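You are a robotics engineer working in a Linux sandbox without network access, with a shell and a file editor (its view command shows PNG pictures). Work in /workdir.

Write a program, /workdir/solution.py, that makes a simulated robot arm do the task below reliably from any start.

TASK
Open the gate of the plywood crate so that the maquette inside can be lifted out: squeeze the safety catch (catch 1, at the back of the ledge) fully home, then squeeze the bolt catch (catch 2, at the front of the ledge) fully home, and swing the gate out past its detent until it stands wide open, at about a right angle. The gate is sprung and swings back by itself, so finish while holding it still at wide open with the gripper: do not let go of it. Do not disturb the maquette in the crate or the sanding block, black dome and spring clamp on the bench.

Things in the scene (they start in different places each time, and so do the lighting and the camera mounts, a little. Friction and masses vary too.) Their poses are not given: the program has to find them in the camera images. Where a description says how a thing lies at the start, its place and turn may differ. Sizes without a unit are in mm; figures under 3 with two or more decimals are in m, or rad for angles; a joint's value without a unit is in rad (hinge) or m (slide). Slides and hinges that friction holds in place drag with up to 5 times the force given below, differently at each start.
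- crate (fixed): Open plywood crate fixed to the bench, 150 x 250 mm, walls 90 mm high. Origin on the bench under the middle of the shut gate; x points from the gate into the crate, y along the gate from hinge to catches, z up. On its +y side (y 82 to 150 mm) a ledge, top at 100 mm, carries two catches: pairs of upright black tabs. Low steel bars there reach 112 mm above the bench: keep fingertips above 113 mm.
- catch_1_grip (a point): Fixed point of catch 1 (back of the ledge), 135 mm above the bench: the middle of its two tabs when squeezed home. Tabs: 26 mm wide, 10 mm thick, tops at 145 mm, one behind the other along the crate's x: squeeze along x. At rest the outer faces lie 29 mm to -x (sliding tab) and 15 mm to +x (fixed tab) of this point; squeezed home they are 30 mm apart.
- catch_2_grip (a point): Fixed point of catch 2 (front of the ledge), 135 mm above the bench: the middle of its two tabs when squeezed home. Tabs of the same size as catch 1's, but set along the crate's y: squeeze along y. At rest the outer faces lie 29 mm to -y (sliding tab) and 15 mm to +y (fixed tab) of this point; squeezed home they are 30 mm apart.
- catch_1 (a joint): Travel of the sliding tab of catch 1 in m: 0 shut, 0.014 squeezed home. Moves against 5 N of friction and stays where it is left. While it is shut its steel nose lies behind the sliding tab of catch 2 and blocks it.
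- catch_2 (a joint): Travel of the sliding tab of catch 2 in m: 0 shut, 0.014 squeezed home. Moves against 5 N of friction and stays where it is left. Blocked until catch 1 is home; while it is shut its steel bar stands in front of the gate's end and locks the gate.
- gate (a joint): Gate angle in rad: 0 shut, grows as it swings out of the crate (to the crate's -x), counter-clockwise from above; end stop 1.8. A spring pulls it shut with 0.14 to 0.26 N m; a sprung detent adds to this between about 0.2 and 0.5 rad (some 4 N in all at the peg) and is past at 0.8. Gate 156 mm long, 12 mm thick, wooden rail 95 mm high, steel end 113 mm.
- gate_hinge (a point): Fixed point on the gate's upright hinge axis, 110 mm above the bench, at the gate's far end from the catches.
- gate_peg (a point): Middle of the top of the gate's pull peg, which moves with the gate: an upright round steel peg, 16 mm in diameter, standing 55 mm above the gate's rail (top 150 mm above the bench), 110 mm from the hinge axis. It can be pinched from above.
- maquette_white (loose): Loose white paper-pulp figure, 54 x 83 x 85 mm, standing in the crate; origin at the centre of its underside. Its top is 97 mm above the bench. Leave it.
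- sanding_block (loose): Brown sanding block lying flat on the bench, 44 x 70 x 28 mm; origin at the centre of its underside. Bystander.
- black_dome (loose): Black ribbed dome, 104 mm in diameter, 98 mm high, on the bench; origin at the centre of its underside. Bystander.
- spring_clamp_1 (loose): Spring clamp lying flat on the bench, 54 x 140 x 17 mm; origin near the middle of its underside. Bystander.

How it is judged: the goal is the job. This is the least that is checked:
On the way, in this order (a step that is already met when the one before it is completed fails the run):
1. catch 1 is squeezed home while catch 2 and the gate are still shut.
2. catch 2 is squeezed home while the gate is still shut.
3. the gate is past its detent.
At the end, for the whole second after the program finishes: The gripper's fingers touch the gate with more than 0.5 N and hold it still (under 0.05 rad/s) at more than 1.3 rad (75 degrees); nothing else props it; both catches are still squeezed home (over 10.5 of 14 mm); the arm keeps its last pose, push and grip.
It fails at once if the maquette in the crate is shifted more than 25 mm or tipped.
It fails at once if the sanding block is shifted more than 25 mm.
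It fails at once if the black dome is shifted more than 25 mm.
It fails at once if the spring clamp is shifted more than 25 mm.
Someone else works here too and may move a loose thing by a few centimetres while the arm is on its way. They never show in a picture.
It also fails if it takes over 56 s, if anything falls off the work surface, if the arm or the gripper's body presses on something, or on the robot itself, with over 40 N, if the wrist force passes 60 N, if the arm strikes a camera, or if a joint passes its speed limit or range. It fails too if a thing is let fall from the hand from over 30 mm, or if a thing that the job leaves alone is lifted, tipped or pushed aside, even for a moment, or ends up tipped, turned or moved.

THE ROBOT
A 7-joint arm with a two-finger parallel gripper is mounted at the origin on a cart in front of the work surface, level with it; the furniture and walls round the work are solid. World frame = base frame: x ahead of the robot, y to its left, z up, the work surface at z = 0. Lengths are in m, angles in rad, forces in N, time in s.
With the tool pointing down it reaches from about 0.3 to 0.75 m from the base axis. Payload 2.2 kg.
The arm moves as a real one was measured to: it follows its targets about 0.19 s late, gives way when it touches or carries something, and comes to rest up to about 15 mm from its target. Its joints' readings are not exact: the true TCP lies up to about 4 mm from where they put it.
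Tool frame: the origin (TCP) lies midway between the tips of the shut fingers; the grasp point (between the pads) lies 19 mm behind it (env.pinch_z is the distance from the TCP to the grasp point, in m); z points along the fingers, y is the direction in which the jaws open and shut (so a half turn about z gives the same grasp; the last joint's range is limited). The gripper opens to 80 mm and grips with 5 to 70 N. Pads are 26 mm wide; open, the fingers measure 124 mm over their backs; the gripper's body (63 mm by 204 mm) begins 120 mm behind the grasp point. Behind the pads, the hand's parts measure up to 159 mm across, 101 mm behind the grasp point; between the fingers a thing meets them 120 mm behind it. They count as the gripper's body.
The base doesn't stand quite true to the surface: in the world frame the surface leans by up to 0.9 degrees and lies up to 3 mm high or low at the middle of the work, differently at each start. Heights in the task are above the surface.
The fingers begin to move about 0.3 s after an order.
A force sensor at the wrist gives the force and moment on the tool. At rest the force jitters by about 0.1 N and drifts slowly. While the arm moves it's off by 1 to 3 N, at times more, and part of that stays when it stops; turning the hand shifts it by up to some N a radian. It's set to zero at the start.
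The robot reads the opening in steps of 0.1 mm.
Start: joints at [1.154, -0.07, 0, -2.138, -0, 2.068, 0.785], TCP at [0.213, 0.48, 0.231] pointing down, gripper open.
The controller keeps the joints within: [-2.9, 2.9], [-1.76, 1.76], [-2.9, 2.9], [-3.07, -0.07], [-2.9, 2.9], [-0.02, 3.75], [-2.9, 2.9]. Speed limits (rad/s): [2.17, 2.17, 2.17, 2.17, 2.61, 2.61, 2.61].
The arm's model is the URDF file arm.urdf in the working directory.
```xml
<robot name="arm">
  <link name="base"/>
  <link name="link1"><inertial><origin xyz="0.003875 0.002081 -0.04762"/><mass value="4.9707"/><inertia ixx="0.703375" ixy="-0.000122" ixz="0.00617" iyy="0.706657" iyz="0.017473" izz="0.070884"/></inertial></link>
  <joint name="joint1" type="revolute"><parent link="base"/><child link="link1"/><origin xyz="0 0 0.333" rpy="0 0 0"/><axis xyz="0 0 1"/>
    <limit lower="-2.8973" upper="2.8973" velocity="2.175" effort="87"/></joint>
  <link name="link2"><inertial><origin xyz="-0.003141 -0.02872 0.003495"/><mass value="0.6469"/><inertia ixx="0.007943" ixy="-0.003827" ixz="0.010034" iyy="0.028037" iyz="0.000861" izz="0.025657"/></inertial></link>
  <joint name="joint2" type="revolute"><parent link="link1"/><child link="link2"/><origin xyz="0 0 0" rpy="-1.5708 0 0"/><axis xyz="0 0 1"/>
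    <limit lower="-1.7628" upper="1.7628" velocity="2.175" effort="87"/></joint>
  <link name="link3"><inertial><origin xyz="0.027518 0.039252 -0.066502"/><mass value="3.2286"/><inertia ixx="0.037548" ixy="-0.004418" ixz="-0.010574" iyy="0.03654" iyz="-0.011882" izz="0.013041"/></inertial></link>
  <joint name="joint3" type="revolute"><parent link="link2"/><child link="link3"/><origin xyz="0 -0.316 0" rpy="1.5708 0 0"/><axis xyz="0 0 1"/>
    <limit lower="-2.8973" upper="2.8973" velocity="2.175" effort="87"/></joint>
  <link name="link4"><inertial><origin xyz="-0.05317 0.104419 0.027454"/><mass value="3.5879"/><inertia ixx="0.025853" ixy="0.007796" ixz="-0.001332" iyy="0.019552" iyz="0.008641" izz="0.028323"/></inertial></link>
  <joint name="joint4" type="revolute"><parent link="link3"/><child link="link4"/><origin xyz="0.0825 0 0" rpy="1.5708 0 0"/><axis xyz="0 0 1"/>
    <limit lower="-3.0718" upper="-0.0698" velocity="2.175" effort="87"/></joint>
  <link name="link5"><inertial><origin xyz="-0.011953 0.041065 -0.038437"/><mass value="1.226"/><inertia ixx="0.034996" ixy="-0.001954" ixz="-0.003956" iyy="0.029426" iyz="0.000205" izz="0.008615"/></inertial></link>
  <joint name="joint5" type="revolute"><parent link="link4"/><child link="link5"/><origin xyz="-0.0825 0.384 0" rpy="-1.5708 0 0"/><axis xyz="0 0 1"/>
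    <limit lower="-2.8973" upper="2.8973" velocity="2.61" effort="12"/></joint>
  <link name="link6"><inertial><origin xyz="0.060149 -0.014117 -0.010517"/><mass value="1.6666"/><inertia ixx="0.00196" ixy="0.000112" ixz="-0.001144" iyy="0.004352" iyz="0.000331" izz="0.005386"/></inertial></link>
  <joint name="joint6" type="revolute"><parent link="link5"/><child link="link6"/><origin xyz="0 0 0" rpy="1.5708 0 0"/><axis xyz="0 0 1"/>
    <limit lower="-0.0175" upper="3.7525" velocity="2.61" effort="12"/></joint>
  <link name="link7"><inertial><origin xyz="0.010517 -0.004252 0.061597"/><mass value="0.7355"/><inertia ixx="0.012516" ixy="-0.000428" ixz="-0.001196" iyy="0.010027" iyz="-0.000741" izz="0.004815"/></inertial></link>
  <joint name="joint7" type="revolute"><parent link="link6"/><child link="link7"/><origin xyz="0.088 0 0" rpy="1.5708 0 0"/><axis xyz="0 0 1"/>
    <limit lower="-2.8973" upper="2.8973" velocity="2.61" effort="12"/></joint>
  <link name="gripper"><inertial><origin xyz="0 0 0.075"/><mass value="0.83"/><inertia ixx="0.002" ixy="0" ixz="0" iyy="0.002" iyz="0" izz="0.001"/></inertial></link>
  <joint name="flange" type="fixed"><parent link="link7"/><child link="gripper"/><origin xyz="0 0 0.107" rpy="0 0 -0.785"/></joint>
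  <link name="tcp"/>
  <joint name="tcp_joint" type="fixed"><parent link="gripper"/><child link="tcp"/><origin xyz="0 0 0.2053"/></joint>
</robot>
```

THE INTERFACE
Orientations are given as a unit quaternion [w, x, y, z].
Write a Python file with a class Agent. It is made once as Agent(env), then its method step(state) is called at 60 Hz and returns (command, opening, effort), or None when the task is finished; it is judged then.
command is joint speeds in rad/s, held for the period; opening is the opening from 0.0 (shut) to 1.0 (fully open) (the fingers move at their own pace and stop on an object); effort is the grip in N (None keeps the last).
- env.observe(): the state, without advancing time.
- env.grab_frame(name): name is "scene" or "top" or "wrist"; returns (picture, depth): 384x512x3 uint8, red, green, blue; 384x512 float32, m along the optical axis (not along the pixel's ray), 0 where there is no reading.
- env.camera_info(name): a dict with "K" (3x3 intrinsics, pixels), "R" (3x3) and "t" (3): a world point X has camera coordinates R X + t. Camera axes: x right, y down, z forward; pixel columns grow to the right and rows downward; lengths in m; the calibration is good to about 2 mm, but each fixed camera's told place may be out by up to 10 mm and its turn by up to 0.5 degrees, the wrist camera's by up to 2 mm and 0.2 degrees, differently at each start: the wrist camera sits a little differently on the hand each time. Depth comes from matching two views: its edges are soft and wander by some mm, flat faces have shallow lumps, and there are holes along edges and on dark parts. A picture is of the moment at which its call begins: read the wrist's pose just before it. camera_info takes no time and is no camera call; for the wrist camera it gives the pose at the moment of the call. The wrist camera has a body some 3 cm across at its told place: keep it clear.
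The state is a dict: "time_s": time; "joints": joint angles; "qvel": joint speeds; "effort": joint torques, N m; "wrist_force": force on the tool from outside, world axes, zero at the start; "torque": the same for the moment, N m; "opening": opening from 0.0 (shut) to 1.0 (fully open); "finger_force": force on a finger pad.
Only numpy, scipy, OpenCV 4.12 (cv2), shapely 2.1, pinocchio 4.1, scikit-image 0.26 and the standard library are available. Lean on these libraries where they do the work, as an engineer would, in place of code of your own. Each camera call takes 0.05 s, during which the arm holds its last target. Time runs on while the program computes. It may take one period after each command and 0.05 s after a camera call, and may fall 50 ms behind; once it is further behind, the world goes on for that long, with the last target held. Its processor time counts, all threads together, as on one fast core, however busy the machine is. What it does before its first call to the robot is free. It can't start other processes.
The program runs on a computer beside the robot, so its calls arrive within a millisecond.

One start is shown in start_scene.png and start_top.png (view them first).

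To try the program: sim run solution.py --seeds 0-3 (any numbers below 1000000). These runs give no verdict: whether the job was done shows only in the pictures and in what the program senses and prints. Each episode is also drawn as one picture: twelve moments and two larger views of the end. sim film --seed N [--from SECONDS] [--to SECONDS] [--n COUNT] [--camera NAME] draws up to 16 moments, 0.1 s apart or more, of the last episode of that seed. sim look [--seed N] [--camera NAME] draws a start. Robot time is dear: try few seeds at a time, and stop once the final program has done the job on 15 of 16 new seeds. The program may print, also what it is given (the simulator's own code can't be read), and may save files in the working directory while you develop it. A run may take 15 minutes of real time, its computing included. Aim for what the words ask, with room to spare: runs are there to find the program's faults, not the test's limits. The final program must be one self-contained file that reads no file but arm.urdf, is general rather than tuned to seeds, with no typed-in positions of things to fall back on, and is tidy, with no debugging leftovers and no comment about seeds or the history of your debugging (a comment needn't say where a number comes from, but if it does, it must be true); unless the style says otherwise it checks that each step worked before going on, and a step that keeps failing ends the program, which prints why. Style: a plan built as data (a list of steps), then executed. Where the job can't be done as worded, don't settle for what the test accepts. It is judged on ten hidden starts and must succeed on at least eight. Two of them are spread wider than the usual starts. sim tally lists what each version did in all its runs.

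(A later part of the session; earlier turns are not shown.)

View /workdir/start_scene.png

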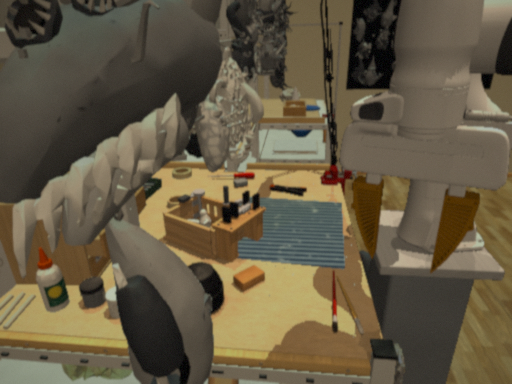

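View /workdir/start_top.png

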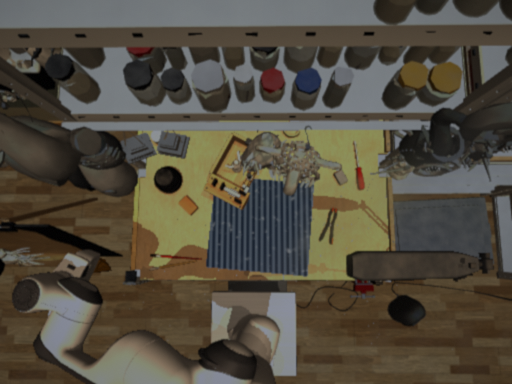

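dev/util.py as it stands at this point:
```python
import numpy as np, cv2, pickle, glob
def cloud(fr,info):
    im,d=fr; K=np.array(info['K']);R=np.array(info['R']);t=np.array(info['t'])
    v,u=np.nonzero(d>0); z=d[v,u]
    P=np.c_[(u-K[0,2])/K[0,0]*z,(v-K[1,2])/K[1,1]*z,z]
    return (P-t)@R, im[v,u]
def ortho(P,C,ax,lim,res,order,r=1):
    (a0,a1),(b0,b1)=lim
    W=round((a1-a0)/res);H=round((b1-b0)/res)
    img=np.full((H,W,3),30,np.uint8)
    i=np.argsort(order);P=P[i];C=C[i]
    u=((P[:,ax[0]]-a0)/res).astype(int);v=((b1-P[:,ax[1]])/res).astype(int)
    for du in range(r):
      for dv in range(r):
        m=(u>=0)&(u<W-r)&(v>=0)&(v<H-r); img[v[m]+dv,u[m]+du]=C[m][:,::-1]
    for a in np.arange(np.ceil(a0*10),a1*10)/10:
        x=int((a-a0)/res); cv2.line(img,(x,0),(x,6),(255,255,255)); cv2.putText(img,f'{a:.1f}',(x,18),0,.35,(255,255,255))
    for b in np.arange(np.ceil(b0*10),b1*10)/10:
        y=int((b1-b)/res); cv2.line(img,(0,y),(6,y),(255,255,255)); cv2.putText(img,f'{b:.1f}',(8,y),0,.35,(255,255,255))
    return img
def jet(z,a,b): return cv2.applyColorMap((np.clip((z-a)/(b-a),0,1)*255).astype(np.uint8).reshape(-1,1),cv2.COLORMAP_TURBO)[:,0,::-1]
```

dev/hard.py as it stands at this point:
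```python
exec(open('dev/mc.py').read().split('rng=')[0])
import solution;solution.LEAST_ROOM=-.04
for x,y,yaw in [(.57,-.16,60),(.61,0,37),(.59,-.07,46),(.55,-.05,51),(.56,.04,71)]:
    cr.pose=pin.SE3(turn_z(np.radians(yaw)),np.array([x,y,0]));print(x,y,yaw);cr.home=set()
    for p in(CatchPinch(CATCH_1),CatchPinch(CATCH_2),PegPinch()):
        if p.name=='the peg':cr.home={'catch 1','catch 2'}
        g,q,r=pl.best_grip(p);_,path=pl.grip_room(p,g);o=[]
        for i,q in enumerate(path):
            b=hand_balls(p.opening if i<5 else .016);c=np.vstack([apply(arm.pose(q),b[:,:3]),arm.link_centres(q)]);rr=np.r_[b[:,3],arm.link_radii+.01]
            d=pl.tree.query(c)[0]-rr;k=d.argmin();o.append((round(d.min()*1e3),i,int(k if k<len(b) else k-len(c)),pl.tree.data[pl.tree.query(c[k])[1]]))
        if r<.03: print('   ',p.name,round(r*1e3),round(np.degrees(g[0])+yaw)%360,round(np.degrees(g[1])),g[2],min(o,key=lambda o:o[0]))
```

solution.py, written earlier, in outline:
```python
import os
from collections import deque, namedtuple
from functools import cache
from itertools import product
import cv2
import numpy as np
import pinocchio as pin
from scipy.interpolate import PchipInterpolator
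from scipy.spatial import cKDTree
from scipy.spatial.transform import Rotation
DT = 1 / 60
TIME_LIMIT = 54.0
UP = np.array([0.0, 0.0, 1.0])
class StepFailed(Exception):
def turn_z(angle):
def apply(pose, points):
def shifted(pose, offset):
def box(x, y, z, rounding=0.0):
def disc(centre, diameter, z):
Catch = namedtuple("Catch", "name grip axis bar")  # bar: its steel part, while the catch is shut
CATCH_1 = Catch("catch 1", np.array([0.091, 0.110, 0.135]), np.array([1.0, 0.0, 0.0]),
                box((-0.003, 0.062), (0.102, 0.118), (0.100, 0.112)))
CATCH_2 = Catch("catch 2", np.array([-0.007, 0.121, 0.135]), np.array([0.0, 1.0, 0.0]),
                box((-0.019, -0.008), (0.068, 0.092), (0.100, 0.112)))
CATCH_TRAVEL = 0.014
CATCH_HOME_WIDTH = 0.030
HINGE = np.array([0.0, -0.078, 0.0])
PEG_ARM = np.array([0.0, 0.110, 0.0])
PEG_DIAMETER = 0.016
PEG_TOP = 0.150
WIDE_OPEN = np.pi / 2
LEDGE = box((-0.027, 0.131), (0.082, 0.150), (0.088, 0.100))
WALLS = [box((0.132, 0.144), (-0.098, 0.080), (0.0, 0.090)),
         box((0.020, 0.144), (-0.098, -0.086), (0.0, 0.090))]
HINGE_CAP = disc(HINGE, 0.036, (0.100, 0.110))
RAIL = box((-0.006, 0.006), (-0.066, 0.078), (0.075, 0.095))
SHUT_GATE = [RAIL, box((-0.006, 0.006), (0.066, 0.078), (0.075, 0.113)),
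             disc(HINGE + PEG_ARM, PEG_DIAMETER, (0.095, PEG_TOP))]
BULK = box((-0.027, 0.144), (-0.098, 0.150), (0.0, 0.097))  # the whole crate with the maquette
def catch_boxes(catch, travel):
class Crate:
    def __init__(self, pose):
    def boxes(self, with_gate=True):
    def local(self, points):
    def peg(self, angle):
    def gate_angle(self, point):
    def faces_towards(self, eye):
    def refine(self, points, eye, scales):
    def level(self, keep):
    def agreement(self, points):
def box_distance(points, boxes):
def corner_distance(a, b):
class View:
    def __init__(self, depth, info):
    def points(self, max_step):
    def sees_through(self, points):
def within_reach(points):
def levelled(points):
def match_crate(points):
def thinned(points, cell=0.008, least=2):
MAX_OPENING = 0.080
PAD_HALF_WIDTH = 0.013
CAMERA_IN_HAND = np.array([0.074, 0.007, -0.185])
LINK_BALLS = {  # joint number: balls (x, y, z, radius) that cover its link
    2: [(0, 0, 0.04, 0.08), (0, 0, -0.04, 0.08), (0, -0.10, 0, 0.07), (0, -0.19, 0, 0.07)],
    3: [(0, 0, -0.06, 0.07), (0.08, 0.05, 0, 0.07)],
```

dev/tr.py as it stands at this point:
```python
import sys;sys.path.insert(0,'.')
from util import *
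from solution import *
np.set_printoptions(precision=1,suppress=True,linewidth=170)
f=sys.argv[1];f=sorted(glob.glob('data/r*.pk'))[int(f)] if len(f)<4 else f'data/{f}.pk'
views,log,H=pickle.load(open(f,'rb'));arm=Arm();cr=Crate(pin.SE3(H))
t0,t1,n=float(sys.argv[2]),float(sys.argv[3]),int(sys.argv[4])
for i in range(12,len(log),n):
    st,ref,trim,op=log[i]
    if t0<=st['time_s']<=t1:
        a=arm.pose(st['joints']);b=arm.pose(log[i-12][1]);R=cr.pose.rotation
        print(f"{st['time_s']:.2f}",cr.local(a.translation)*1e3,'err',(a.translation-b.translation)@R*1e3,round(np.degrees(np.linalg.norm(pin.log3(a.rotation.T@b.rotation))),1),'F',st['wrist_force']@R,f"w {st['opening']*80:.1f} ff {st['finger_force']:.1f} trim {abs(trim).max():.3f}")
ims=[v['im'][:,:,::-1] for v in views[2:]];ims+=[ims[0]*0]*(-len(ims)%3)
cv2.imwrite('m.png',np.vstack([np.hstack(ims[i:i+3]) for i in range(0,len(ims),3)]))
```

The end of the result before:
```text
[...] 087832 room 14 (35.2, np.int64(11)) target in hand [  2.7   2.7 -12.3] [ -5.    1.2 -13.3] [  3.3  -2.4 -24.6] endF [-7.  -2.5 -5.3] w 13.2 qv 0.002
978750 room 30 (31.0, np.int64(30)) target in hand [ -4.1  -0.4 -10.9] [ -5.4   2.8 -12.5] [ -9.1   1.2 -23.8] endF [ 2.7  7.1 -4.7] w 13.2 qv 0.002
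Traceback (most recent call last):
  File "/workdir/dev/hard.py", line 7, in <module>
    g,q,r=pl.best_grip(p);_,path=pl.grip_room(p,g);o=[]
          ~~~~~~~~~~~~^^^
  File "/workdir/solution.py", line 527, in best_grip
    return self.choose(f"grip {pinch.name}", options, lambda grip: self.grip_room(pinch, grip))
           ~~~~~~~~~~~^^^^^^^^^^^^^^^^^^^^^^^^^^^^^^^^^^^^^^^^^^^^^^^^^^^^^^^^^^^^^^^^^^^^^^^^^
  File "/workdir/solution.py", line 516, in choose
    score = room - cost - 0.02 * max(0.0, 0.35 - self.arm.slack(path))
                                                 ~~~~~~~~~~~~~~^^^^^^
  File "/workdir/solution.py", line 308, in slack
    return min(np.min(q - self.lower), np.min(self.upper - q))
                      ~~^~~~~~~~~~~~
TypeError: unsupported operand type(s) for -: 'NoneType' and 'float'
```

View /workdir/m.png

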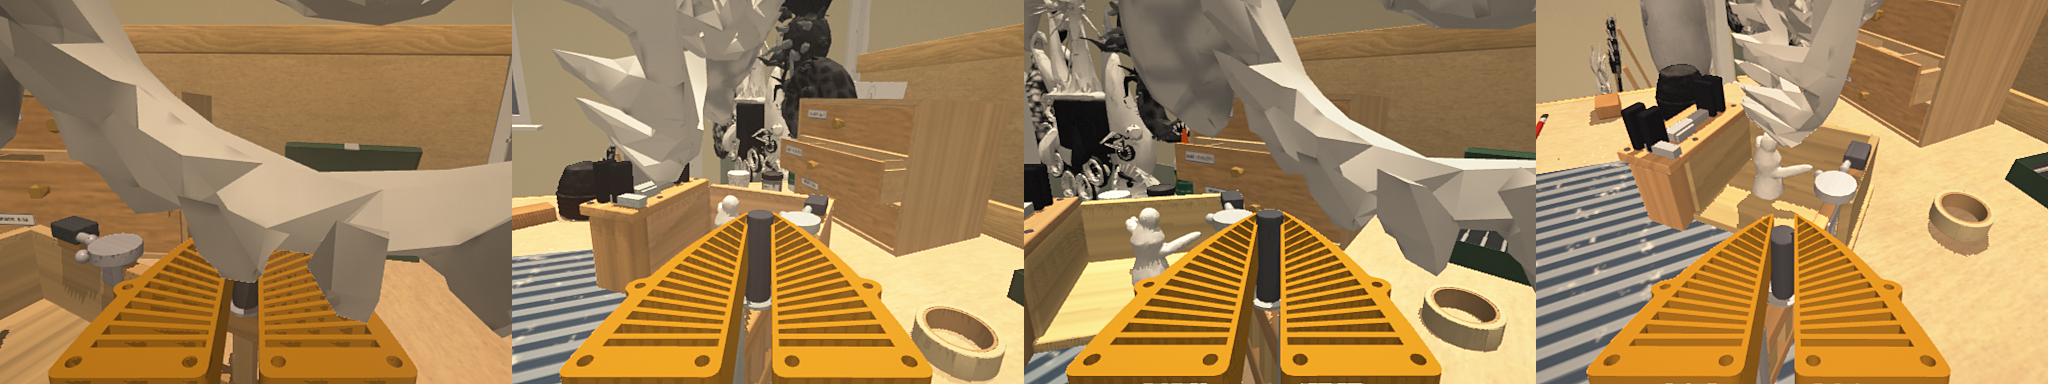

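```bash
cd /workdir; cat > dev/peg.py <<'E'
import sys;sys.path.insert(0,'.')
from util import *
from solution import *
np.set_printoptions(precision=1,suppress=True,linewidth=170)
arm=Arm()
for f in sorted(glob.glob('data/r*.pk'))[int(sys.argv[1]):]:
    views,log,H=pickle.load(open(f,'rb'));v=views[-2];T=arm.pose(v['q']);cr=Crate(pin.SE3(H))
    W,C=cloud((v['im'],v['d']),v['info']);P=apply(T.inverse(),W);C=C.astype(int)
    m=(abs(P[:,1])<.006)&(abs(P[:,0])<.012)&(P[:,2]>-.06)&(P[:,2]<.005)&(C.max(1)<100)&(C[:,0]-C[:,2]<25)
    if m.sum()<5: print(f[-9:-3],'hidden');continue
    c=np.median(P[m],0)+[0,0,.007];w=apply(T,c)
    print(f[-9:-3],m.sum(),'peg in hand',c*1e3,'angle',round(np.degrees(cr.gate_angle(w))),'radius',round(1e3*np.hypot(*(cr.local(w)-HINGE)[:2])))
E
python dev/peg.py -9; sed -i 's/^import solution;.*//' dev/hard.py;OMP_NUM_THREADS=1 python dev/hard.py 0;  wc solution.py; cat solution.py | sed -n 1,420p
```

```bash
cd /workdir; sed -n '420,$p' solution.py
```

```text
277034 796 peg in hand [  0.4   0.5 -22.8] angle 88 radius 114
786158 786 peg in hand [  0.2   0.  -17.6] angle 91 radius 113
264479 681 peg in hand [ -1.8   0.1 -20.9] angle 90 radius 117
943433 647 peg in hand [ -1.3  -0.6 -18.1] angle 88 radius 115
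993012 779 peg in hand [  0.    0.1 -19.4] angle 88 radius 113
116628 11 peg in hand [ -8.5   0.4 -42.7] angle 83 radius 121
380776 717 peg in hand [  0.2   0.6 -18.8] angle 89 radius 112
087832 823 peg in hand [  0.4   0.  -19.8] angle 93 radius 112
978750 431 peg in hand [ -2.8   0.2 -21.4] angle 89 radius 112
own room 0.035
own room 0.035
own room 0.035
own room 0.035
0.57 -0.16 60
    the peg 17 53 65 0.0 (17, 0, 22, array([ 0.54, -0.19,  0.21]))
0.61 0 37
    the peg 16 25 89 0.0 (16, 9, 41, array([ 0.55, -0.14,  0.16]))
0.59 -0.07 46
    the peg 16 25 89 0.0 (16, 8, 25, array([ 0.55, -0.14,  0.16]))
0.55 -0.05 51
    the peg 21 19 55 0.0 (21, 9, 22, array([ 0.54, -0.13,  0.17]))
0.56 0.04 71
    the peg 16 50 89 0.0 (16, 11, 42, array([ 0.55, -0.14,  0.16]))
  909  4728 41342 solution.py
"""Open the crate: squeeze catch 1, squeeze catch 2, swing the gate out and hold it.

The crate is found with the fixed cameras and measured with the wrist camera. Whatever hangs
over the bench is mapped from depth, and for every grip the hand leans so as to keep clear of it.
The job itself is the list PLAN at the end of this file. Units: m, rad, N, s.
"""
import os
from collections import deque, namedtuple
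from functools import cache
from itertools import product

import cv2
import numpy as np
import pinocchio as pin
from scipy.interpolate import PchipInterpolator
from scipy.spatial import cKDTree
from scipy.spatial.transform import Rotation

DT = 1 / 60
TIME_LIMIT = 54.0
UP = np.array([0.0, 0.0, 1.0])


class StepFailed(Exception):
    """A step did not have the effect it should have."""


def turn_z(angle):
    c, s = np.cos(angle), np.sin(angle)
    return np.array([[c, -s, 0.0], [s, c, 0.0], [0.0, 0.0, 1.0]])


def apply(pose, points):
    return points @ pose.rotation.T + pose.translation


def shifted(pose, offset):
    return pin.SE3(pose.rotation, pose.translation + offset)


# ---------------------------------------------------------------- the crate, in its own frame

def box(x, y, z, rounding=0.0):
    """Centre, half sizes and the radius of the upright edges."""
    spans = np.array([x, y, z], float)
    return np.r_[spans.mean(1), np.ptp(spans, axis=1) / 2, rounding]


def disc(centre, diameter, z):
    r = diameter / 2
    return box(centre[0] + np.array([-r, r]), centre[1] + np.array([-r, r]), z, r)


Catch = namedtuple("Catch", "name grip axis bar")  # bar: its steel part, while the catch is shut
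CATCH_1 = Catch("catch 1", np.array([0.091, 0.110, 0.135]), np.array([1.0, 0.0, 0.0]),
                box((-0.003, 0.062), (0.102, 0.118), (0.100, 0.112)))
CATCH_2 = Catch("catch 2", np.array([-0.007, 0.121, 0.135]), np.array([0.0, 1.0, 0.0]),
                box((-0.019, -0.008), (0.068, 0.092), (0.100, 0.112)))
CATCH_TRAVEL = 0.014
CATCH_HOME_WIDTH = 0.030
HINGE = np.array([0.0, -0.078, 0.0])
PEG_ARM = np.array([0.0, 0.110, 0.0])
PEG_DIAMETER = 0.016
PEG_TOP = 0.150
WIDE_OPEN = np.pi / 2

LEDGE = box((-0.027, 0.131), (0.082, 0.150), (0.088, 0.100))
WALLS = [box((0.132, 0.144), (-0.098, 0.080), (0.0, 0.090)),
         box((0.020, 0.144), (-0.098, -0.086), (0.0, 0.090))]
HINGE_CAP = disc(HINGE, 0.036, (0.100, 0.110))
RAIL = box((-0.006, 0.006), (-0.066, 0.078), (0.075, 0.095))
SHUT_GATE = [RAIL, box((-0.006, 0.006), (0.066, 0.078), (0.075, 0.113)),
             disc(HINGE + PEG_ARM, PEG_DIAMETER, (0.095, PEG_TOP))]
BULK = box((-0.027, 0.144), (-0.098, 0.150), (0.0, 0.097))  # the whole crate with the maquette


def catch_boxes(catch, travel):
    tab = np.r_[catch.grip[:2], 0.1225, np.where(catch.axis[:2], 0.005, 0.013), 0.0225, 0.0]
    along = np.r_[catch.axis, np.zeros(4)]
    return [tab + 0.010 * along, tab + (travel - 0.024) * along, catch.bar + travel * along]


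class Crate:
    """Where the crate stands and which catches are home."""

    def __init__(self, pose):
        self.pose = pose
        self.home = set()

    def boxes(self, with_gate=True):
        parts = [LEDGE, HINGE_CAP] + WALLS + (SHUT_GATE if with_gate else [])
        for catch in (CATCH_1, CATCH_2):
            parts += catch_boxes(catch, CATCH_TRAVEL * (catch.name in self.home))
        return np.array(parts)

    def local(self, points):
        return apply(self.pose.inverse(), points)

    def peg(self, angle):
        return apply(self.pose, HINGE + turn_z(angle) @ PEG_ARM + PEG_TOP * UP)

    def gate_angle(self, point):
        x, y, _ = self.local(point) - HINGE
        return np.arctan2(-x, y)

    def faces_towards(self, eye):
        """Lower and upper corners of the faces turned to the eye; round parts count as square."""
        eye = self.local(eye)
        faces = [np.array([[-1.0, -1.0, 0.0], [1.0, 1.0, 0.0]])]  # the bench
        for part in self.boxes():
            centre, half = part[:3], part[3:6] - 0.15 * part[6] * np.array([1, 1, 0])
            for axis in np.flatnonzero(np.abs(eye - centre) > half):
                face = np.array([centre - half, centre + half])
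                face[:, axis] = face[int(eye[axis] > centre[axis]), axis]
                faces.append(face)
        return np.moveaxis(faces, 1, 0)

    def refine(self, points, eye, scales):
        """Fit the pose to depth points, trusting ever nearer ones (iterative closest point)."""
        lower, upper = self.faces_towards(eye)
        pivot = LEDGE[:3]
        local = self.local(points)
        apart = box_distance(local, BULK[None])
        bench = points[(apart > 0.03) & (apart < 0.25) & (np.abs(local[:, 2]) < 0.025)]
        bench = bench[::len(bench) // 400 + 1]
        points = points[apart < 0.07]
        for scale in np.repeat(scales, 5):
            local = self.local(points)
            local = local[local[:, 2] > 0.08]
            local = np.vstack([local[::len(local) // 1500 + 1], self.local(bench)])
            offsets = local[:, None] - np.clip(local[:, None], lower, upper)
            offsets = offsets[np.arange(len(local)), (offsets ** 2).sum(2).argmin(1)]
            misfit = np.linalg.norm(offsets, axis=1) + 1e-9
            normals = offsets / misfit[:, None]
            weights = 1 / (1 + (misfit / scale) ** 2)
            rows = np.c_[normals, np.cross(local - pivot, normals)] * weights[:, None]
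            damping = np.diag([1, 1, 1, 0.04, 0.04, 0.04])
            step = np.linalg.solve(rows.T @ rows + damping, rows.T @ (misfit * weights))
            rotation = pin.exp3(step[3:])
            self.pose = self.pose * pin.SE3(rotation, pivot + step[:3] - rotation @ pivot)

    def level(self, keep):
        """Stand the pose upright, keeping one point: its tilt is mostly error of the wrist joints."""
        rotation = turn_z(np.arctan2(self.pose.rotation[1, 0], self.pose.rotation[0, 0]))
        self.pose = pin.SE3(rotation, apply(self.pose, keep) - rotation @ keep)

    def agreement(self, points):
        """How many points lie about the tabs and the peg, and the share of them on the model."""
        local = self.local(points)
        local = local[(local[:, 2] > 0.097) & (local[:, 2] < PEG_TOP + 0.01)]
        misfit = np.abs(box_distance(local, self.boxes()))
        near = misfit < 0.015
        return np.sum(near & (local[:, 2] > 0.12)), np.sum(misfit < 0.003) / max(near.sum(), 1)


def box_distance(points, boxes):
    """Signed distance from each point to the nearest box."""
    x, y, z = (np.abs(points[..., k, None] - boxes[:, k]) - boxes[:, 3 + k] for k in range(3))
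    x, y = x + boxes[:, 6], y + boxes[:, 6]
    flat = corner_distance(x, y) - boxes[:, 6]
    return corner_distance(flat, z).min(-1)


def corner_distance(a, b):
    outside = np.sqrt(np.maximum(a, 0) ** 2 + np.maximum(b, 0) ** 2)
    return outside + np.minimum(np.maximum(a, b), 0)


# ---------------------------------------------------------------- seeing

class View:
    """One depth picture with its camera pose."""

    def __init__(self, depth, info):
        self.depth = depth
        self.K, self.R, self.t = (np.asarray(info[key], float) for key in "KRt")

    def points(self, max_step):
        """World points, without those smeared across a depth step of over max_step per metre."""
        kernel = np.ones((3, 3), np.uint8)
        near = cv2.erode(np.where(self.depth > 0, self.depth, np.float32(99)), kernel)
        step = cv2.dilate(self.depth, kernel) - near
        v, u = np.nonzero((self.depth > 0) & (step < max_step * self.depth))
        rays = np.c_[u, v, np.ones(len(u))] @ np.linalg.inv(self.K).T
        return (rays * self.depth[v, u, None] - self.t) @ self.R

    def sees_through(self, points):
        """Which of the points lie in space that this picture shows to be empty."""
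        near = cv2.erode(np.where(self.depth > 0, self.depth, np.float32(99)), np.ones((5, 5)))
        x, y, z = ((points @ self.R.T + self.t) @ self.K.T).T
        u, v = np.round([x, y] / np.maximum(z, 1e-3)).astype(int)
        inside = (z > 0.1) & (u >= 0) & (u < near.shape[1]) & (v >= 0) & (v < near.shape[0])
        behind = near[v * inside, u * inside]
        return inside & (behind < 99) & (behind > z + 0.015)


def within_reach(points):
    return points[(np.hypot(points[:, 0], points[:, 1]) < 0.95) & (points[:, 0] > 0.1)
                  & (points[:, 2] > -0.05) & (points[:, 2] < 0.95)]


def levelled(points):
    """Take out a fixed camera's height error by putting the bench at z = 0."""
    bench = points[np.abs(points[:, 2]) < 0.035][::10]
    for band in (0.02, 0.01, 0.005):
        design = np.c_[bench[:, :2], np.ones(len(bench))]
        plane = np.linalg.lstsq(design, bench[:, 2], rcond=None)[0]
        bench = bench[np.abs(design @ plane - bench[:, 2]) < band]
    return points - np.outer(points[:, :2] @ plane[:2] + plane[2], UP)


def match_crate(points):
    """Best match of the crate's outline in a height map: its pose and a score of at most 1."""
    cell, corner, size, half = 0.005, np.array([0.0, -0.7]), (200, 280), 42
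    points = points[points[:, 2] < 0.16]
    index = np.floor((points[:, :2] - corner) / cell).astype(int)
    keep = np.all((index >= 0) & (index < size), axis=1)
    height = np.full(size, -1.0)
    np.maximum.at(height, tuple(index[keep].T), points[keep, 2])
    evidence = (1.0 * (height > 0.07) - 1.0 * ((height > -1) & (height < 0.04))).astype(np.float32)

    steps = np.arange(-half, half + 1) * cell
    grid = np.stack(np.meshgrid(steps, steps, [0.089], indexing="ij"), -1)[:, :, 0]
    gap = box_distance(grid, np.array([LEDGE, RAIL] + WALLS))
    template = np.where(gap < 0.002, 1.0, -0.4 * ((gap > 0.012) & (gap < 0.04))).astype(np.float32)
    best = (-np.inf, None)
    for degrees in range(0, 360, 4):
        turned = cv2.warpAffine(template, cv2.getRotationMatrix2D((half, half), degrees, 1),
                                template.shape)
        _, score, _, (col, row) = cv2.minMaxLoc(cv2.matchTemplate(evidence, turned, cv2.TM_CCORR))
        if score > best[0]:
            origin = corner + (np.array([row, col]) + half + 0.5) * cell
            best = (score, pin.SE3(turn_z(np.radians(degrees)), np.r_[origin, 0.0]))
    return best[1], best[0] / np.abs(template).sum()


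def thinned(points, cell=0.008, least=2):
    """One point for each cell that holds enough of them."""
    keys = np.floor(points / cell + 500).astype(np.int64) @ [1, 1000, 1000000]
    _, group, counts = np.unique(keys, return_inverse=True, return_counts=True)
    means = np.stack([np.bincount(group, axis) for axis in points.T], 1) / counts[:, None]
    return means[counts >= least]


# ---------------------------------------------------------------- the arm's geometry

MAX_OPENING = 0.080
PAD_HALF_WIDTH = 0.013
CAMERA_IN_HAND = np.array([0.074, 0.007, -0.185])
LINK_BALLS = {  # joint number: balls (x, y, z, radius) that cover its link
    2: [(0, 0, 0.04, 0.08), (0, 0, -0.04, 0.08), (0, -0.10, 0, 0.07), (0, -0.19, 0, 0.07)],
    3: [(0, 0, -0.06, 0.07), (0.08, 0.05, 0, 0.07)],
    4: [(0, 0, 0.05, 0.07), (-0.08, 0.08, 0, 0.07)],
    5: [(0, 0, -0.22, 0.06), (0, 0.05, -0.15, 0.05), (0, 0.08, -0.08, 0.04), (0, 0.07, 0, 0.06)],
    6: [(0, 0, 0.01, 0.06), (0.088, 0.035, 0, 0.05), (0.088, -0.015, 0, 0.052)],
    7: [(0, 0, 0.075, 0.05), (0.042, 0.042, 0.08, 0.03)],
}
WRIST_BALLS = 6  # the last ones above
POSTURE_WEIGHTS = np.array([0.1, 0.1, 0.9, 0.1, 0.05, 0.1, 0.05])


def hand_balls(opening):
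    """Balls (x, y, z, radius) in the tool frame that cover fingers, gripper body and camera."""
    balls = [(*CAMERA_IN_HAND, 0.024)]
    balls += [(0, y, z, 0.0325) for y in np.linspace(-0.075, 0.075, 7) for z in (-0.165, -0.182)]
    for back in (0.004, 0.013, 0.024, 0.037, 0.052, 0.07, 0.09, 0.112):
        thickness = min(0.008 + 0.34 * back, 0.042)
        radius = min(thickness / 2, PAD_HALF_WIDTH)
        balls += [(x, side * (opening / 2 + y), -back, radius) for side in (-1, 1)
                  for x in {radius - PAD_HALF_WIDTH, PAD_HALF_WIDTH - radius}
                  for y in {radius, thickness - radius}]
    return np.array(balls)


def hand_pose(tcp, heading, lean):
    """Fingers pointing down, then leant so that they point towards the heading; jaws level."""
    rotation = Rotation.from_euler("ZYX", [heading, -lean, np.pi]).as_matrix()
    return pin.SE3(rotation, np.asarray(tcp, float))


class Arm:
    """Kinematics and shape of the arm."""

    def __init__(self):
        beside = os.path.join(os.path.dirname(os.path.abspath(__file__)), "arm.urdf")
        self.model = pin.buildModelFromUrdf("arm.urdf" if os.path.exists("arm.urdf") else beside)
        self.data = self.model.createData()
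        self.tcp = self.model.getFrameId("tcp")
        self.lower, self.upper = self.model.lowerPositionLimit, self.model.upperPositionLimit
        self.link_balls = {joint: np.array(balls, float) for joint, balls in LINK_BALLS.items()}
        self.link_radii = np.concatenate([balls[:, 3] for balls in self.link_balls.values()])

    def pose(self, q):
        pin.framesForwardKinematics(self.model, self.data, q)
        return self.data.oMf[self.tcp].copy()

    def jacobian(self, q, frame):
        return pin.computeFrameJacobian(self.model, self.data, q, self.model.getFrameId(frame),
                                        pin.LOCAL_WORLD_ALIGNED)

    def link_centres(self, q):
        pin.forwardKinematics(self.model, self.data, q)
        return np.vstack([apply(self.data.oMi[joint], balls[:, :3])
                          for joint, balls in self.link_balls.items()])

    def slack(self, q):
        """Angle left before the nearest joint limit."""
        return min(np.min(q - self.lower), np.min(self.upper - q))

    def solve(self, target, near=None):
        """Joints for a pose, continuing from near or else in an easy posture; None if none."""
        bearing = np.arctan2(target.translation[1], target.translation[0])
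        heading = np.arctan2(target.rotation[0, 1], -target.rotation[1, 1])
        twist = (bearing - heading + np.pi) % (2 * np.pi) - np.pi
        sideways = target.rotation[:, 2] @ turn_z(bearing)[:, 1]
        easy = np.array([bearing - 0.5 * sideways, -0.2, 0.0, -2.3, 1.8 * sideways, 2.2,
                         np.clip(0.785 + twist - 1.2 * sideways, -2.4, 2.4)])
        q = easy.copy() if near is None else near.copy()
        posture_steps = 20 if near is None else 0
        for count in range(posture_steps + 20):
            now = self.pose(q)
            error = np.r_[target.translation - now.translation,
                          pin.log3(target.rotation @ now.rotation.T)]
            if count >= posture_steps and np.abs(error).max() < 1e-4:
                return q
            jacobian = self.jacobian(q, "tcp")
            drift = POSTURE_WEIGHTS * (easy - q) if count < posture_steps else np.zeros(7)
            step = drift + jacobian.T @ np.linalg.solve(jacobian @ jacobian.T + 1e-4 * np.eye(6),
                                                        error - jacobian @ drift)
            q += step * min(1.0, 0.4 / (np.abs(step).max() + 1e-9))
        return None

    def follow(self, poses, near=None):
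        """Joints along a list of poses; None if one is out of reach."""
        path = []
        for pose in poses:
            near = self.solve(pose, near)
            if near is None:
                return None
            path.append(near)
        return np.array(path)


# ---------------------------------------------------------------- planning

FLAT_TOP = 0.030      # things flatter than this are not mapped: the arm stays above them
LOOSE_TOP = 0.115     # mapped things lower than this may be loose ...
LOOSE_SHIFT = 0.04    # ... and may be moved by about this much
AMPLE_ROOM = 0.035    # more clearance than this earns nothing
LEAST_ROOM = 0.001
DEPTH_NOISE = 0.003   # by which the nearest mapped point stands proud of the real surface
LINK_MARGIN = 0.010   # the links pass things that only the less exact fixed cameras have seen
FINGER_MARGIN = 0.004  # from the crate, on the way in to a grip
ROUTE_MARGIN = 0.012   # from the crate, elsewhere
JOINT_SLACK = 0.12
BLOCKED = -1.0

# Heading and lean of the hand in the crate's frame (a negative lean puts the camera underneath),
# its roll about the fingers, and the share of the gate's angle by which it turns with the gate.
Grip = namedtuple("Grip", "heading lean roll turn", defaults=[0.0, 0.0])


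def pinch_pose(point, tip_height, depth, heading, lean):
    """Pose whose pads close on an upright thing, their lowest corner at tip_height."""
    ahead = depth * np.sin(lean) * turn_z(heading)[:, 0]
    height = tip_height + PAD_HALF_WIDTH * abs(np.sin(lean))
    return hand_pose(np.r_[point[:2] + ahead[:2], height], heading, lean)


def approach(pose):
    """Poses from a stand-off in to the given one."""
    axis = pose.rotation[:, 2]
    back = -0.07 * axis + 0.03 * abs(axis[2]) * np.hypot(axis[0], axis[1]) * UP
    return [shifted(pose, share * back) for share in np.linspace(1, 0, 5)]


class CatchPinch:
    """The ways to take a catch's tabs between the fingers."""

    opening = 0.074

    def __init__(self, catch):
        self.catch, self.name, self.spot = catch, catch.name, catch.grip

    def grips(self, crate):
        square = np.arctan2(self.catch.axis[1], self.catch.axis[0]) + np.pi / 2
        return [Grip(heading, lean) for heading in (square, square + np.pi)
                for lean in np.radians(np.arange(-90, 91, 5))]

    def cost(self, grip):
        return 0.005 * grip.lean ** 2 + 0.002 * (grip.lean < 0)

    def way_in(self, crate, grip):
        between_tabs = self.spot - CATCH_TRAVEL / 2 * self.catch.axis
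        return approach(crate.pose * pinch_pose(between_tabs, 0.121, 0.014, grip.heading, grip.lean))

    def onward(self, crate, grip):
        return []


class PegPinch:
    """The ways to take the peg between the fingers and swing the gate by it."""

    name, opening, spot = "the peg", 0.044, HINGE + PEG_ARM + PEG_TOP * UP
    depth = 0.023  # how far behind the fingertips the peg is held

    def grips(self, crate):
        outward = crate.pose.rotation.T @ crate.peg(0)
        bearing = np.arctan2(outward[1], outward[0])
        return [Grip(bearing + side + np.pi * (lean < 0), lean, roll, turn)
                for side in np.radians(np.arange(-60, 71, 7.5))
                for lean in np.radians([-89, -80, -65, -55, -45, 0, 30, 45, 55, 65, 78, 89])
                for roll in np.radians([0, 5, 10] if abs(lean) > 1.5 else [0])
                for turn in (-0.4, -0.2, 0.0, 0.2, 0.4, 0.6)]

    def cost(self, grip):
        return (0.003 * grip.lean ** 2 + 0.005 * (grip.lean < 0) + 0.05 * grip.roll
                + 0.008 * (1 - grip.turn))

    def pose(self, crate, grip, angle):
```

```text
    def pose(self, crate, grip, angle):
        pose = pinch_pose(HINGE + turn_z(angle) @ PEG_ARM, 0.121, self.depth,
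                          grip.heading + grip.turn * angle, grip.lean)
        return crate.pose * pose * pin.SE3(turn_z(grip.roll), np.zeros(3))

    def way_in(self, crate, grip):
        return approach(self.pose(crate, grip, 0.0))

    def onward(self, crate, grip):
        return [self.pose(crate, grip, angle) for angle in np.linspace(0, WIDE_OPEN, 9)[1:]]


class Planner:
    """Chooses grips and routes that keep clear of the crate and of what hangs over the bench.

    Room is the least distance from the robot to the mapped obstacles, up to AMPLE_ROOM.
    """

    def __init__(self, arm, crate):
        self.arm, self.crate = arm, crate
        self.obstacles = np.empty((0, 3))
        self.tree = None

    def add(self, points, q, opening, error):
        """Map the points that are not the crate, flat things, or (within error) the robot."""
        points = thinned(points[points[:, 2] > FLAT_TOP + 0.015])
        hand = hand_balls(opening)
        centres = np.vstack([self.arm.link_centres(q), apply(self.arm.pose(q), hand[:, :3])])
        radii = np.r_[self.arm.link_radii, hand[:, 3]]
        off_robot = (np.linalg.norm(points[:, None] - centres, axis=2) - radii).min(1) > error
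        local = self.crate.local(points)
        beside_crate = box_distance(local * [1, 1, 0], BULK[None]) > 0.06
        points = points[off_robot & (beside_crate | (local[:, 2] > PEG_TOP + 0.022))]
        points = np.vstack([self.obstacles, points])
        company = cKDTree(points).query_ball_point(points, 0.016, return_length=True)
        self.obstacles = points[company >= 5]
        loose = self.obstacles[self.obstacles[:, 2] < LOOSE_TOP][::3]
        moved = [loose + LOOSE_SHIFT * turn_z(angle)[:, 0] for angle in np.arange(6) * np.pi / 3]
        self.tree = cKDTree(np.vstack([self.obstacles] + moved))

    def forget(self, view):
        """Drop the obstacles that the view shows not to be there."""
        self.obstacles = self.obstacles[~view.sees_through(self.obstacles)]

    def ball_room(self, centres, radii, doubt=0.0):
        farthest = radii.max() + doubt + AMPLE_ROOM
        distance = self.tree.query(centres, distance_upper_bound=farthest)[0] - doubt
        return min(np.min(np.minimum(distance, centres[..., 2] - FLAT_TOP) - radii), AMPLE_ROOM)

    def hand_room(self, poses, opening, margin, with_gate=True):
        """Room of the hand; BLOCKED if it comes within the margin of the crate."""
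        balls = hand_balls(opening)
        centres, radii = np.array([apply(pose, balls[:, :3]) for pose in poses]), balls[:, 3]
        local = self.crate.local(centres)
        reach = np.broadcast_to(radii, local.shape[:-1]) + margin
        low = local[..., 2] - reach < PEG_TOP
        boxes = np.vstack([self.crate.boxes(with_gate), BULK])
        if np.any(box_distance(local[low], boxes) < reach[low]):
            return BLOCKED
        return self.ball_room(centres, radii)

    def arm_room(self, path):
        """Room of the links; BLOCKED if they are too near the base or a joint limit."""
        if path is None or self.arm.slack(path) < JOINT_SLACK:
            return BLOCKED
        centres, radii = np.array([self.arm.link_centres(q) for q in path]), self.arm.link_radii
        from_column = np.hypot(centres[..., 0], centres[..., 1]) - radii
        if from_column[:, -WRIST_BALLS:].min() < 0.12:
            return BLOCKED
        return self.ball_room(centres, radii, LINK_MARGIN)

    def entry_room(self, pinch, grip):
        poses = pinch.way_in(self.crate, grip)
        return self.hand_room(poses, pinch.opening, np.where(np.arange(len(poses)), FINGER_MARGIN,
                                                             ROUTE_MARGIN + 0.003)[:, None])

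    def grip_room(self, pinch, grip, near=None):
        """Room of the whole robot in a grip, and the joint path through it."""
        onward = pinch.onward(self.crate, grip)
        room = self.entry_room(pinch, grip)
        if onward:
            room = min(room, self.hand_room(onward, PEG_DIAMETER, FINGER_MARGIN, with_gate=False))
        if room < -DEPTH_NOISE:
            return room, None
        path = self.arm.follow(pinch.way_in(self.crate, grip) + onward, near)
        return min(room, self.arm_room(path)), path

    def choose(self, what, options, assess):
        """Best of the options (choice, most room it can have, cost): choice, first joints, room."""
        best, best_score = None, -np.inf
        for choice, bound, cost in sorted(options, key=lambda option: option[2] - option[1]):
            if bound - cost <= best_score or bound < LEAST_ROOM:
                continue
            room, path = assess(choice)
            if room < LEAST_ROOM:
                continue
            score = room - cost - 0.02 * max(0.0, 0.35 - self.arm.slack(path))
            if score > best_score:
                best, best_score = (choice, path[0], room), score
        if best is None:
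            raise StepFailed(f"no way to {what} keeps clear of the surroundings")
        return best

    def best_grip(self, pinch):
        bound = cache(lambda grip: self.entry_room(pinch, grip))
        options = [(grip, bound(grip._replace(turn=0.0)), pinch.cost(grip))
                   for grip in pinch.grips(self.crate)]
        return self.choose(f"grip {pinch.name}", options, lambda grip: self.grip_room(pinch, grip))

    def best_lookout(self, tried):
        """A place from which the wrist camera has a clear view of the tabs and the peg."""
        marks = apply(self.crate.pose, np.array([CATCH_1.grip, CATCH_2.grip, PegPinch.spot]))
        centre = marks.mean(0)
        bearing = np.arctan2(centre[1], centre[0])
        poses, options = {}, []
        for side, lean in product(np.radians([-45, -30, -15, 0, 15, 30]), np.radians([20, 30, 40, 50])):
            if (side, lean) in tried:
                continue
            pose = hand_pose(centre, bearing + side, lean)
            pose = poses[side, lean] = shifted(pose, pose.rotation @ [-0.035, 0.0, -0.14])
            sight = marks + np.linspace(0.1, 0.9, 17)[:, None, None] * (apply(pose, CAMERA_IN_HAND) - marks)
            hidden = np.mean(self.tree.query(sight)[0].min(0) < 0.012)
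            options.append(((side, lean), AMPLE_ROOM,
                            0.04 * hidden + 0.004 * abs(side) + 0.01 * abs(lean - 0.6)))

        def assess(choice):
            path = self.arm.follow([poses[choice]])
            return min(self.hand_room([poses[choice]], MAX_OPENING, 0.025), self.arm_room(path)), path

        return self.choose("look at the crate", options, assess)

    def route(self, start, goal, opening):
        """Free joint path, straight or bowed up and back towards the robot; None if none."""
        shares = np.linspace(0, 1, 31)
        straight = start + shares[:, None] * (goal - start)
        poses = [self.arm.pose(q) for q in straight]
        # Near its ends a route cannot be freer than the places it joins.
        margins = ROUTE_MARGIN * np.minimum(1, 6 * np.minimum(shares, 1 - shares))[:, None]
        at_ends = min(self.hand_room([poses[0], poses[-1]], opening, 0.0),
                      self.arm_room(straight[[0, -1]]))
        best, best_room = None, min(LEAST_ROOM, at_ends - 0.002)
        bows = product((0, 0.03, 0.06, 0.10, 0.15), (0, 0.025, 0.05, 0.10))
        for back, up in sorted(bows, key=lambda bow: np.hypot(*bow)):
            bowed = [shifted(pose, np.sin(np.pi * share) * np.array([-back, 0.0, up]))
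                     for pose, share in zip(poses, shares)]
            room = self.hand_room(bowed, opening, margins)
            if room <= max(best_room, BLOCKED):
                continue
            path = [self.arm.solve(pose, q) for pose, q in zip(bowed, straight)]
            if any(q is None for q in path):
                continue
            room = min(room, self.arm_room(np.array(path)))
            if room > max(best_room, BLOCKED):
                best, best_room = np.array(path), room
                if best_room >= at_ends - 0.003:
                    break
        return best


# ---------------------------------------------------------------- moving

LAG = 0.2             # the arm is this far behind its target
TRIM_GAIN = 2.5       # 1/s; integral action on what the servo model misses
TRIM_LIMIT = 0.07
# Model of the arm's servo, fitted to recorded motions: per joint, then hand shift and hand turn.
STIFFNESS = (np.array([40.0, 30, 50, 25, 35, 25, 10]), 277.0, 9.1)
DAMPING = (np.array([6.6, 7.9, 7.3, 6.4, 4.8, 3.6, 1.6]), 32.0, 1.55)
FRICTION = np.array([0.71, 0.97, 0.51, 0.78, 1.19, 0.53, 0.34])
SERVO_DELAY = 2 * DT
SQUEEZE_FORCE = 55.0
GAUGE_FORCE = 8.0     # light enough for the fingers not to bend, so that the opening reads true
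PEG_FORCE = 20.0


class Robot:
    """Motions and senses. Motions are generators that yield once for each control period."""

    def __init__(self, env, arm):
        self.env, self.arm = env, arm
        self.state = env.observe()
        self.reference = self.q.copy()   # where the arm should be
        self.target = self.q.copy()      # where its controller has been told to go
        self.trim = np.zeros(7)
        self.trimming = True
        self.sliding = np.zeros(7)       # which way each joint last moved, -1 to 1
        self.history = deque([self.reference], maxlen=round(LAG / DT))
        self.opening, self.effort = MAX_OPENING, PEG_FORCE

    @property
    def q(self):
        return np.asarray(self.state["joints"])

    @property
    def width(self):
        return self.state["opening"] * MAX_OPENING

    @property
    def force(self):
        return np.asarray(self.state["wrist_force"])

    def feed_forward(self):
        """Target offset that cancels joint friction and makes all joints equally late."""
        change = self.reference - self.history[-1]
        self.sliding += (np.sign(change) - self.sliding) * (1 - np.exp(-np.abs(change) / 0.002))
        shift, turn = np.split(self.arm.jacobian(self.reference, "gripper"), 2)
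        stiffness, damping = (np.diag(joints) + k_shift * shift.T @ shift + k_turn * turn.T @ turn
                              for joints, k_shift, k_turn in (STIFFNESS, DAMPING))
        speeds = change / DT
        return (np.linalg.solve(stiffness, FRICTION * self.sliding + damping @ speeds)
                - (LAG - SERVO_DELAY) * speeds)

    def halt(self):
        self.reference, self.trim, self.sliding = self.q.copy(), np.zeros(7), np.zeros(7)
        self.history.extend([self.reference] * self.history.maxlen)

    def command(self):
        offset = self.feed_forward()
        self.history.append(self.reference)
        due = self.history[0]
        if self.trimming:
            speed = np.abs(self.reference - due).max() / LAG
            calm = np.exp(-(speed / 0.5) ** 2)
            self.trim += DT * (calm * TRIM_GAIN * (due - self.q) - 0.2 * (1 - calm) * self.trim)
            self.trim = np.clip(self.trim, -TRIM_LIMIT, TRIM_LIMIT)
        limit = 0.85 * self.arm.model.velocityLimit
        speeds = np.clip((self.reference + offset + self.trim - self.target) / DT, -limit, limit)
        self.target = self.target + speeds * DT
        return speeds, self.opening / MAX_OPENING, self.effort

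    def view(self, camera):
        self.state = self.env.observe()
        info = self.env.camera_info(camera)
        return View(self.env.grab_frame(camera)[1], info)

    def wait(self, seconds):
        for _ in range(round(seconds / DT)):
            yield

    def move(self, path, speed, max_force=np.inf, watch=None):
        """Follow a joint path, the TCP at up to the given speed; stop if something resists."""
        path = np.vstack([self.reference, path])
        tcp = np.array([self.arm.pose(q).translation for q in path])
        joint_times = np.abs(np.diff(path, axis=0)) / (0.65 * self.arm.model.velocityLimit)
        times = np.maximum(joint_times.max(1), np.linalg.norm(np.diff(tcp, axis=0), axis=1) / speed)
        path = path[np.r_[True, times > 1e-4]]
        if len(path) < 2:
            return
        knots = np.r_[0, np.cumsum(times[times > 1e-4])]
        ramp = np.hanning(round(0.6 / DT))
        rate = np.convolve(np.ones(int(np.ceil(knots[-1] / DT))), ramp)
        unloaded = self.force
        for q in PchipInterpolator(knots, path)(knots[-1] * np.cumsum(rate) / rate.sum()):
            self.reference = q
            yield
            load = np.linalg.norm(self.force - unloaded)
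            if load > max_force:
                self.halt()
                raise StepFailed(f"the hand met a force of {load:.0f} N")
            if watch:
                watch()

    def settle(self, tolerance, patience=1.0):
        """Wait until the arm is at rest and on its reference."""
        goal = self.arm.pose(self.reference)
        yield from self.wait(LAG)
        for _ in range(round(patience / DT)):
            miss = np.linalg.norm(self.arm.pose(self.q).translation - goal.translation)
            if miss < tolerance and np.abs(self.state["qvel"]).max() < 0.03:
                return
            yield
        if miss > tolerance + 0.004:
            raise StepFailed(f"the hand stays {1000 * miss:.0f} mm from where it should be")

    def fingers_rest(self):
        """Wait until the fingers have stopped."""
        widths = deque(maxlen=round(0.25 / DT))
        yield from self.wait(0.35)
        for _ in range(round(3.0 / DT)):
            widths.append(self.width)
            if len(widths) == widths.maxlen and np.ptp(widths) < 0.00025:
                return
            yield


# ---------------------------------------------------------------- the job

class Job:
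    """The steps that a plan can use. Each checks its result and raises StepFailed."""

    def __init__(self, robot):
        self.robot, self.arm = robot, robot.arm
        self.crate = self.planner = self.lookout = None
        self.tried_lookouts = []
        self.way_out = None   # joint path that takes the fingers away from the crate
        self.free_opening = MAX_OPENING

    def find_crate(self):
        yield
        points = np.vstack([levelled(within_reach(self.robot.view(camera).points(0.04)))
                            for camera in ("scene", "top")])
        pose, score = match_crate(points)
        if score < 0.35:
            raise StepFailed(f"nothing on the bench looks like the crate (best match {score:.2f})")
        self.crate = Crate(pose)
        self.planner = Planner(self.arm, self.crate)
        self.planner.add(points, self.robot.q, self.robot.width, error=0.045)

    def measure_crate(self):
        choice, self.lookout, _ = self.planner.best_lookout(self.tried_lookouts)
        self.tried_lookouts.append(choice)
        yield from self.travel(self.lookout, MAX_OPENING)
        if not self.look(LEDGE[:3], scales=(0.020, 0.010, 0.005, 0.002), max_shift=0.04):
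            raise StepFailed("the tabs and the peg are not where the crate's outline puts them")

    def squeeze(self, catch):
        robot = self.robot
        yield from self.reach(CatchPinch(catch))

        # The hand moves on by half the tab's travel, so as to end centred on the squeezed pair.
        along = self.crate.pose.rotation @ catch.axis
        centred = self.path([shifted(self.arm.pose(robot.reference), CATCH_TRAVEL / 2 * along)])
        robot.trimming = False
        robot.opening, robot.effort = 0.0, SQUEEZE_FORCE
        yield from robot.wait(0.3)
        yield from robot.move(centred, 0.03)
        yield from robot.fingers_rest()
        robot.effort = GAUGE_FORCE
        yield from robot.fingers_rest()
        width = robot.width
        print(f"  squeezed to {1000 * width:.1f} mm")
        if abs(width - CATCH_HOME_WIDTH) > 0.002:
            raise StepFailed(f"the fingers stop at {1000 * width:.1f} mm, "
                             f"not at {1000 * CATCH_HOME_WIDTH:.0f} mm")
        self.crate.home.add(catch.name)
        yield from self.withdraw()

    def open_gate(self):
        robot = self.robot
        swing = self.path((yield from self.reach(PegPinch())))
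        robot.trimming = False
        robot.opening, robot.effort = 0.0, PEG_FORCE
        yield from robot.fingers_rest()
        self.check_peg_held()
        self.way_out = None
        robot.trimming = True
        try:
            yield from robot.move(swing, 0.05, max_force=30, watch=self.check_peg_held)
            yield from robot.wait(0.4)
            self.check_peg_held()
        except StepFailed:
            self.way_out = self.path(approach(self.arm.pose(robot.reference))[::-1])
            raise

    def hold_gate(self):
        robot = self.robot
        robot.trimming = False
        angles = deque(maxlen=round(0.7 / DT))
        for _ in range(round(3.0 / DT)):
            yield
            self.check_peg_held()
            hand = self.arm.pose(robot.q)
            angles.append(self.crate.gate_angle(apply(hand, -PegPinch.depth * UP)))
            if len(angles) == angles.maxlen and np.ptp(angles) < 0.004:
                break
        else:
            raise StepFailed("the gate does not come to rest")
        print(f"  holding the gate at {np.degrees(angles[-1]):.0f} degrees")
        if angles[-1] < WIDE_OPEN - 0.15:
            raise StepFailed("the gate is not wide open")

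    def recover(self):
        """After a failure: get the fingers clear of the crate."""
        if self.way_out is not None:
            yield from self.withdraw()
        yield from self.robot.wait(0.3)

    def check_peg_held(self):
        if abs(self.robot.width - PEG_DIAMETER) > 0.005:
            raise StepFailed(f"the peg is not between the fingers ({1000 * self.robot.width:.1f} mm)")

    def path(self, poses):
        path = self.arm.follow(poses, self.robot.reference)
        if path is None or self.arm.slack(path) < TRIM_LIMIT:
            raise StepFailed("the pose is out of the arm's reach")
        return path

    def travel(self, q, opening):
        """Move through free space: directly, or else by way of the lookout."""
        start, route = self.robot.reference, self.planner.route
        legs = [route(start, q, opening)]
        if legs[0] is None:
            legs = [route(start, self.lookout, opening), route(self.lookout, q, opening)]
        if any(leg is None for leg in legs):
            raise StepFailed("no route keeps clear of the surroundings")
        self.robot.opening = self.free_opening = opening
        for leg in legs:
            yield from self.robot.move(leg, 0.35, max_force=25)
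        yield from self.robot.settle(0.008)

    def look(self, spot, scales, max_shift):
        """Update the crate's pose and the obstacle map from the wrist; False if the fit is poor."""
        view = self.robot.view("wrist")
        points = within_reach(view.points(0.04))
        before = self.crate.pose
        self.crate.refine(points, -view.R.T @ view.t, scales)
        count, share = self.crate.agreement(points)
        self.crate.level(spot)
        shift = np.linalg.norm(apply(self.crate.pose, spot) - apply(before, spot))
        good = count > 150 and share > 0.75 and shift < max_shift
        if not good:
            self.crate.pose = before
        self.planner.forget(view)
        self.planner.add(points, self.robot.q, self.robot.width, error=0.018)
        return good

    def reach(self, pinch):
        """Bring the open fingers round a thing; returns the poses that follow once it is gripped."""
        for _ in range(2):
            grip, stand_off, expected = self.planner.best_grip(pinch)
            yield from self.travel(stand_off, pinch.opening)
            self.look(pinch.spot, scales=(0.010, 0.005, 0.002), max_shift=0.025)
            room, _ = self.planner.grip_room(pinch, grip, self.robot.reference)
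            if room >= max(LEAST_ROOM, min(expected - 0.006, 0.018)):
                break
        print(f"  hand leaning {abs(np.degrees(grip.lean)):.0f} degrees, {1000 * room:.0f} mm of room")
        if room < -DEPTH_NOISE:
            raise StepFailed(f"seen from close by, the way to {pinch.name} is not clear")
        way_in = self.path(pinch.way_in(self.crate, grip))
        self.way_out = way_in[:1]
        yield from self.robot.move(way_in[:1], 0.08)
        yield from self.robot.settle(0.004)
        yield from self.robot.move(way_in, 0.08, max_force=12)
        yield from self.robot.settle(0.003)
        self.way_out = way_in[::-1]
        return pinch.onward(self.crate, grip)

    def withdraw(self):
        self.robot.opening, self.robot.effort = self.free_opening, PEG_FORCE
        yield from self.robot.fingers_rest()
        self.robot.trimming = True
        way_out, self.way_out = self.way_out, None
        yield from self.robot.move(way_out, 0.15, max_force=35)


Step = namedtuple("Step", "name action arguments tries")

PLAN = [
    Step("find the crate", Job.find_crate, (), 2),
    Step("measure the crate", Job.measure_crate, (), 3),
    Step("squeeze catch 1", Job.squeeze, (CATCH_1,), 3),
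    Step("squeeze catch 2", Job.squeeze, (CATCH_2,), 3),
    Step("swing the gate open", Job.open_gate, (), 2),
    Step("hold the gate still", Job.hold_gate, (), 1),
]


class Agent:
    """Executes PLAN, one control period for each call of step."""

    def __init__(self, env):
        self.robot = Robot(env, Arm())
        self.job = Job(self.robot)
        self.execution = self.execute(PLAN)

    def execute(self, plan):
        for step in plan:
            for attempt in range(1, step.tries + 1):
                print(f"{self.robot.state['time_s']:5.1f} s  {step.name}")
                try:
                    yield from step.action(self.job, *step.arguments)
                    break
                except StepFailed as failure:
                    if attempt == step.tries:
                        raise StepFailed(f"could not {step.name}: {failure}") from None
                    print(f"  failed: {failure}")
                    yield from self.job.recover()

    def step(self, state):
        self.robot.state = state
        try:
            if state["time_s"] > TIME_LIMIT:
                raise StepFailed("out of time")
            next(self.execution)
        except StopIteration:
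            print(f"{state['time_s']:5.1f} s  done")
            return None
        except StepFailed as failure:
            print(f"stopped: {failure}")
            return None
        return self.robot.command()
```

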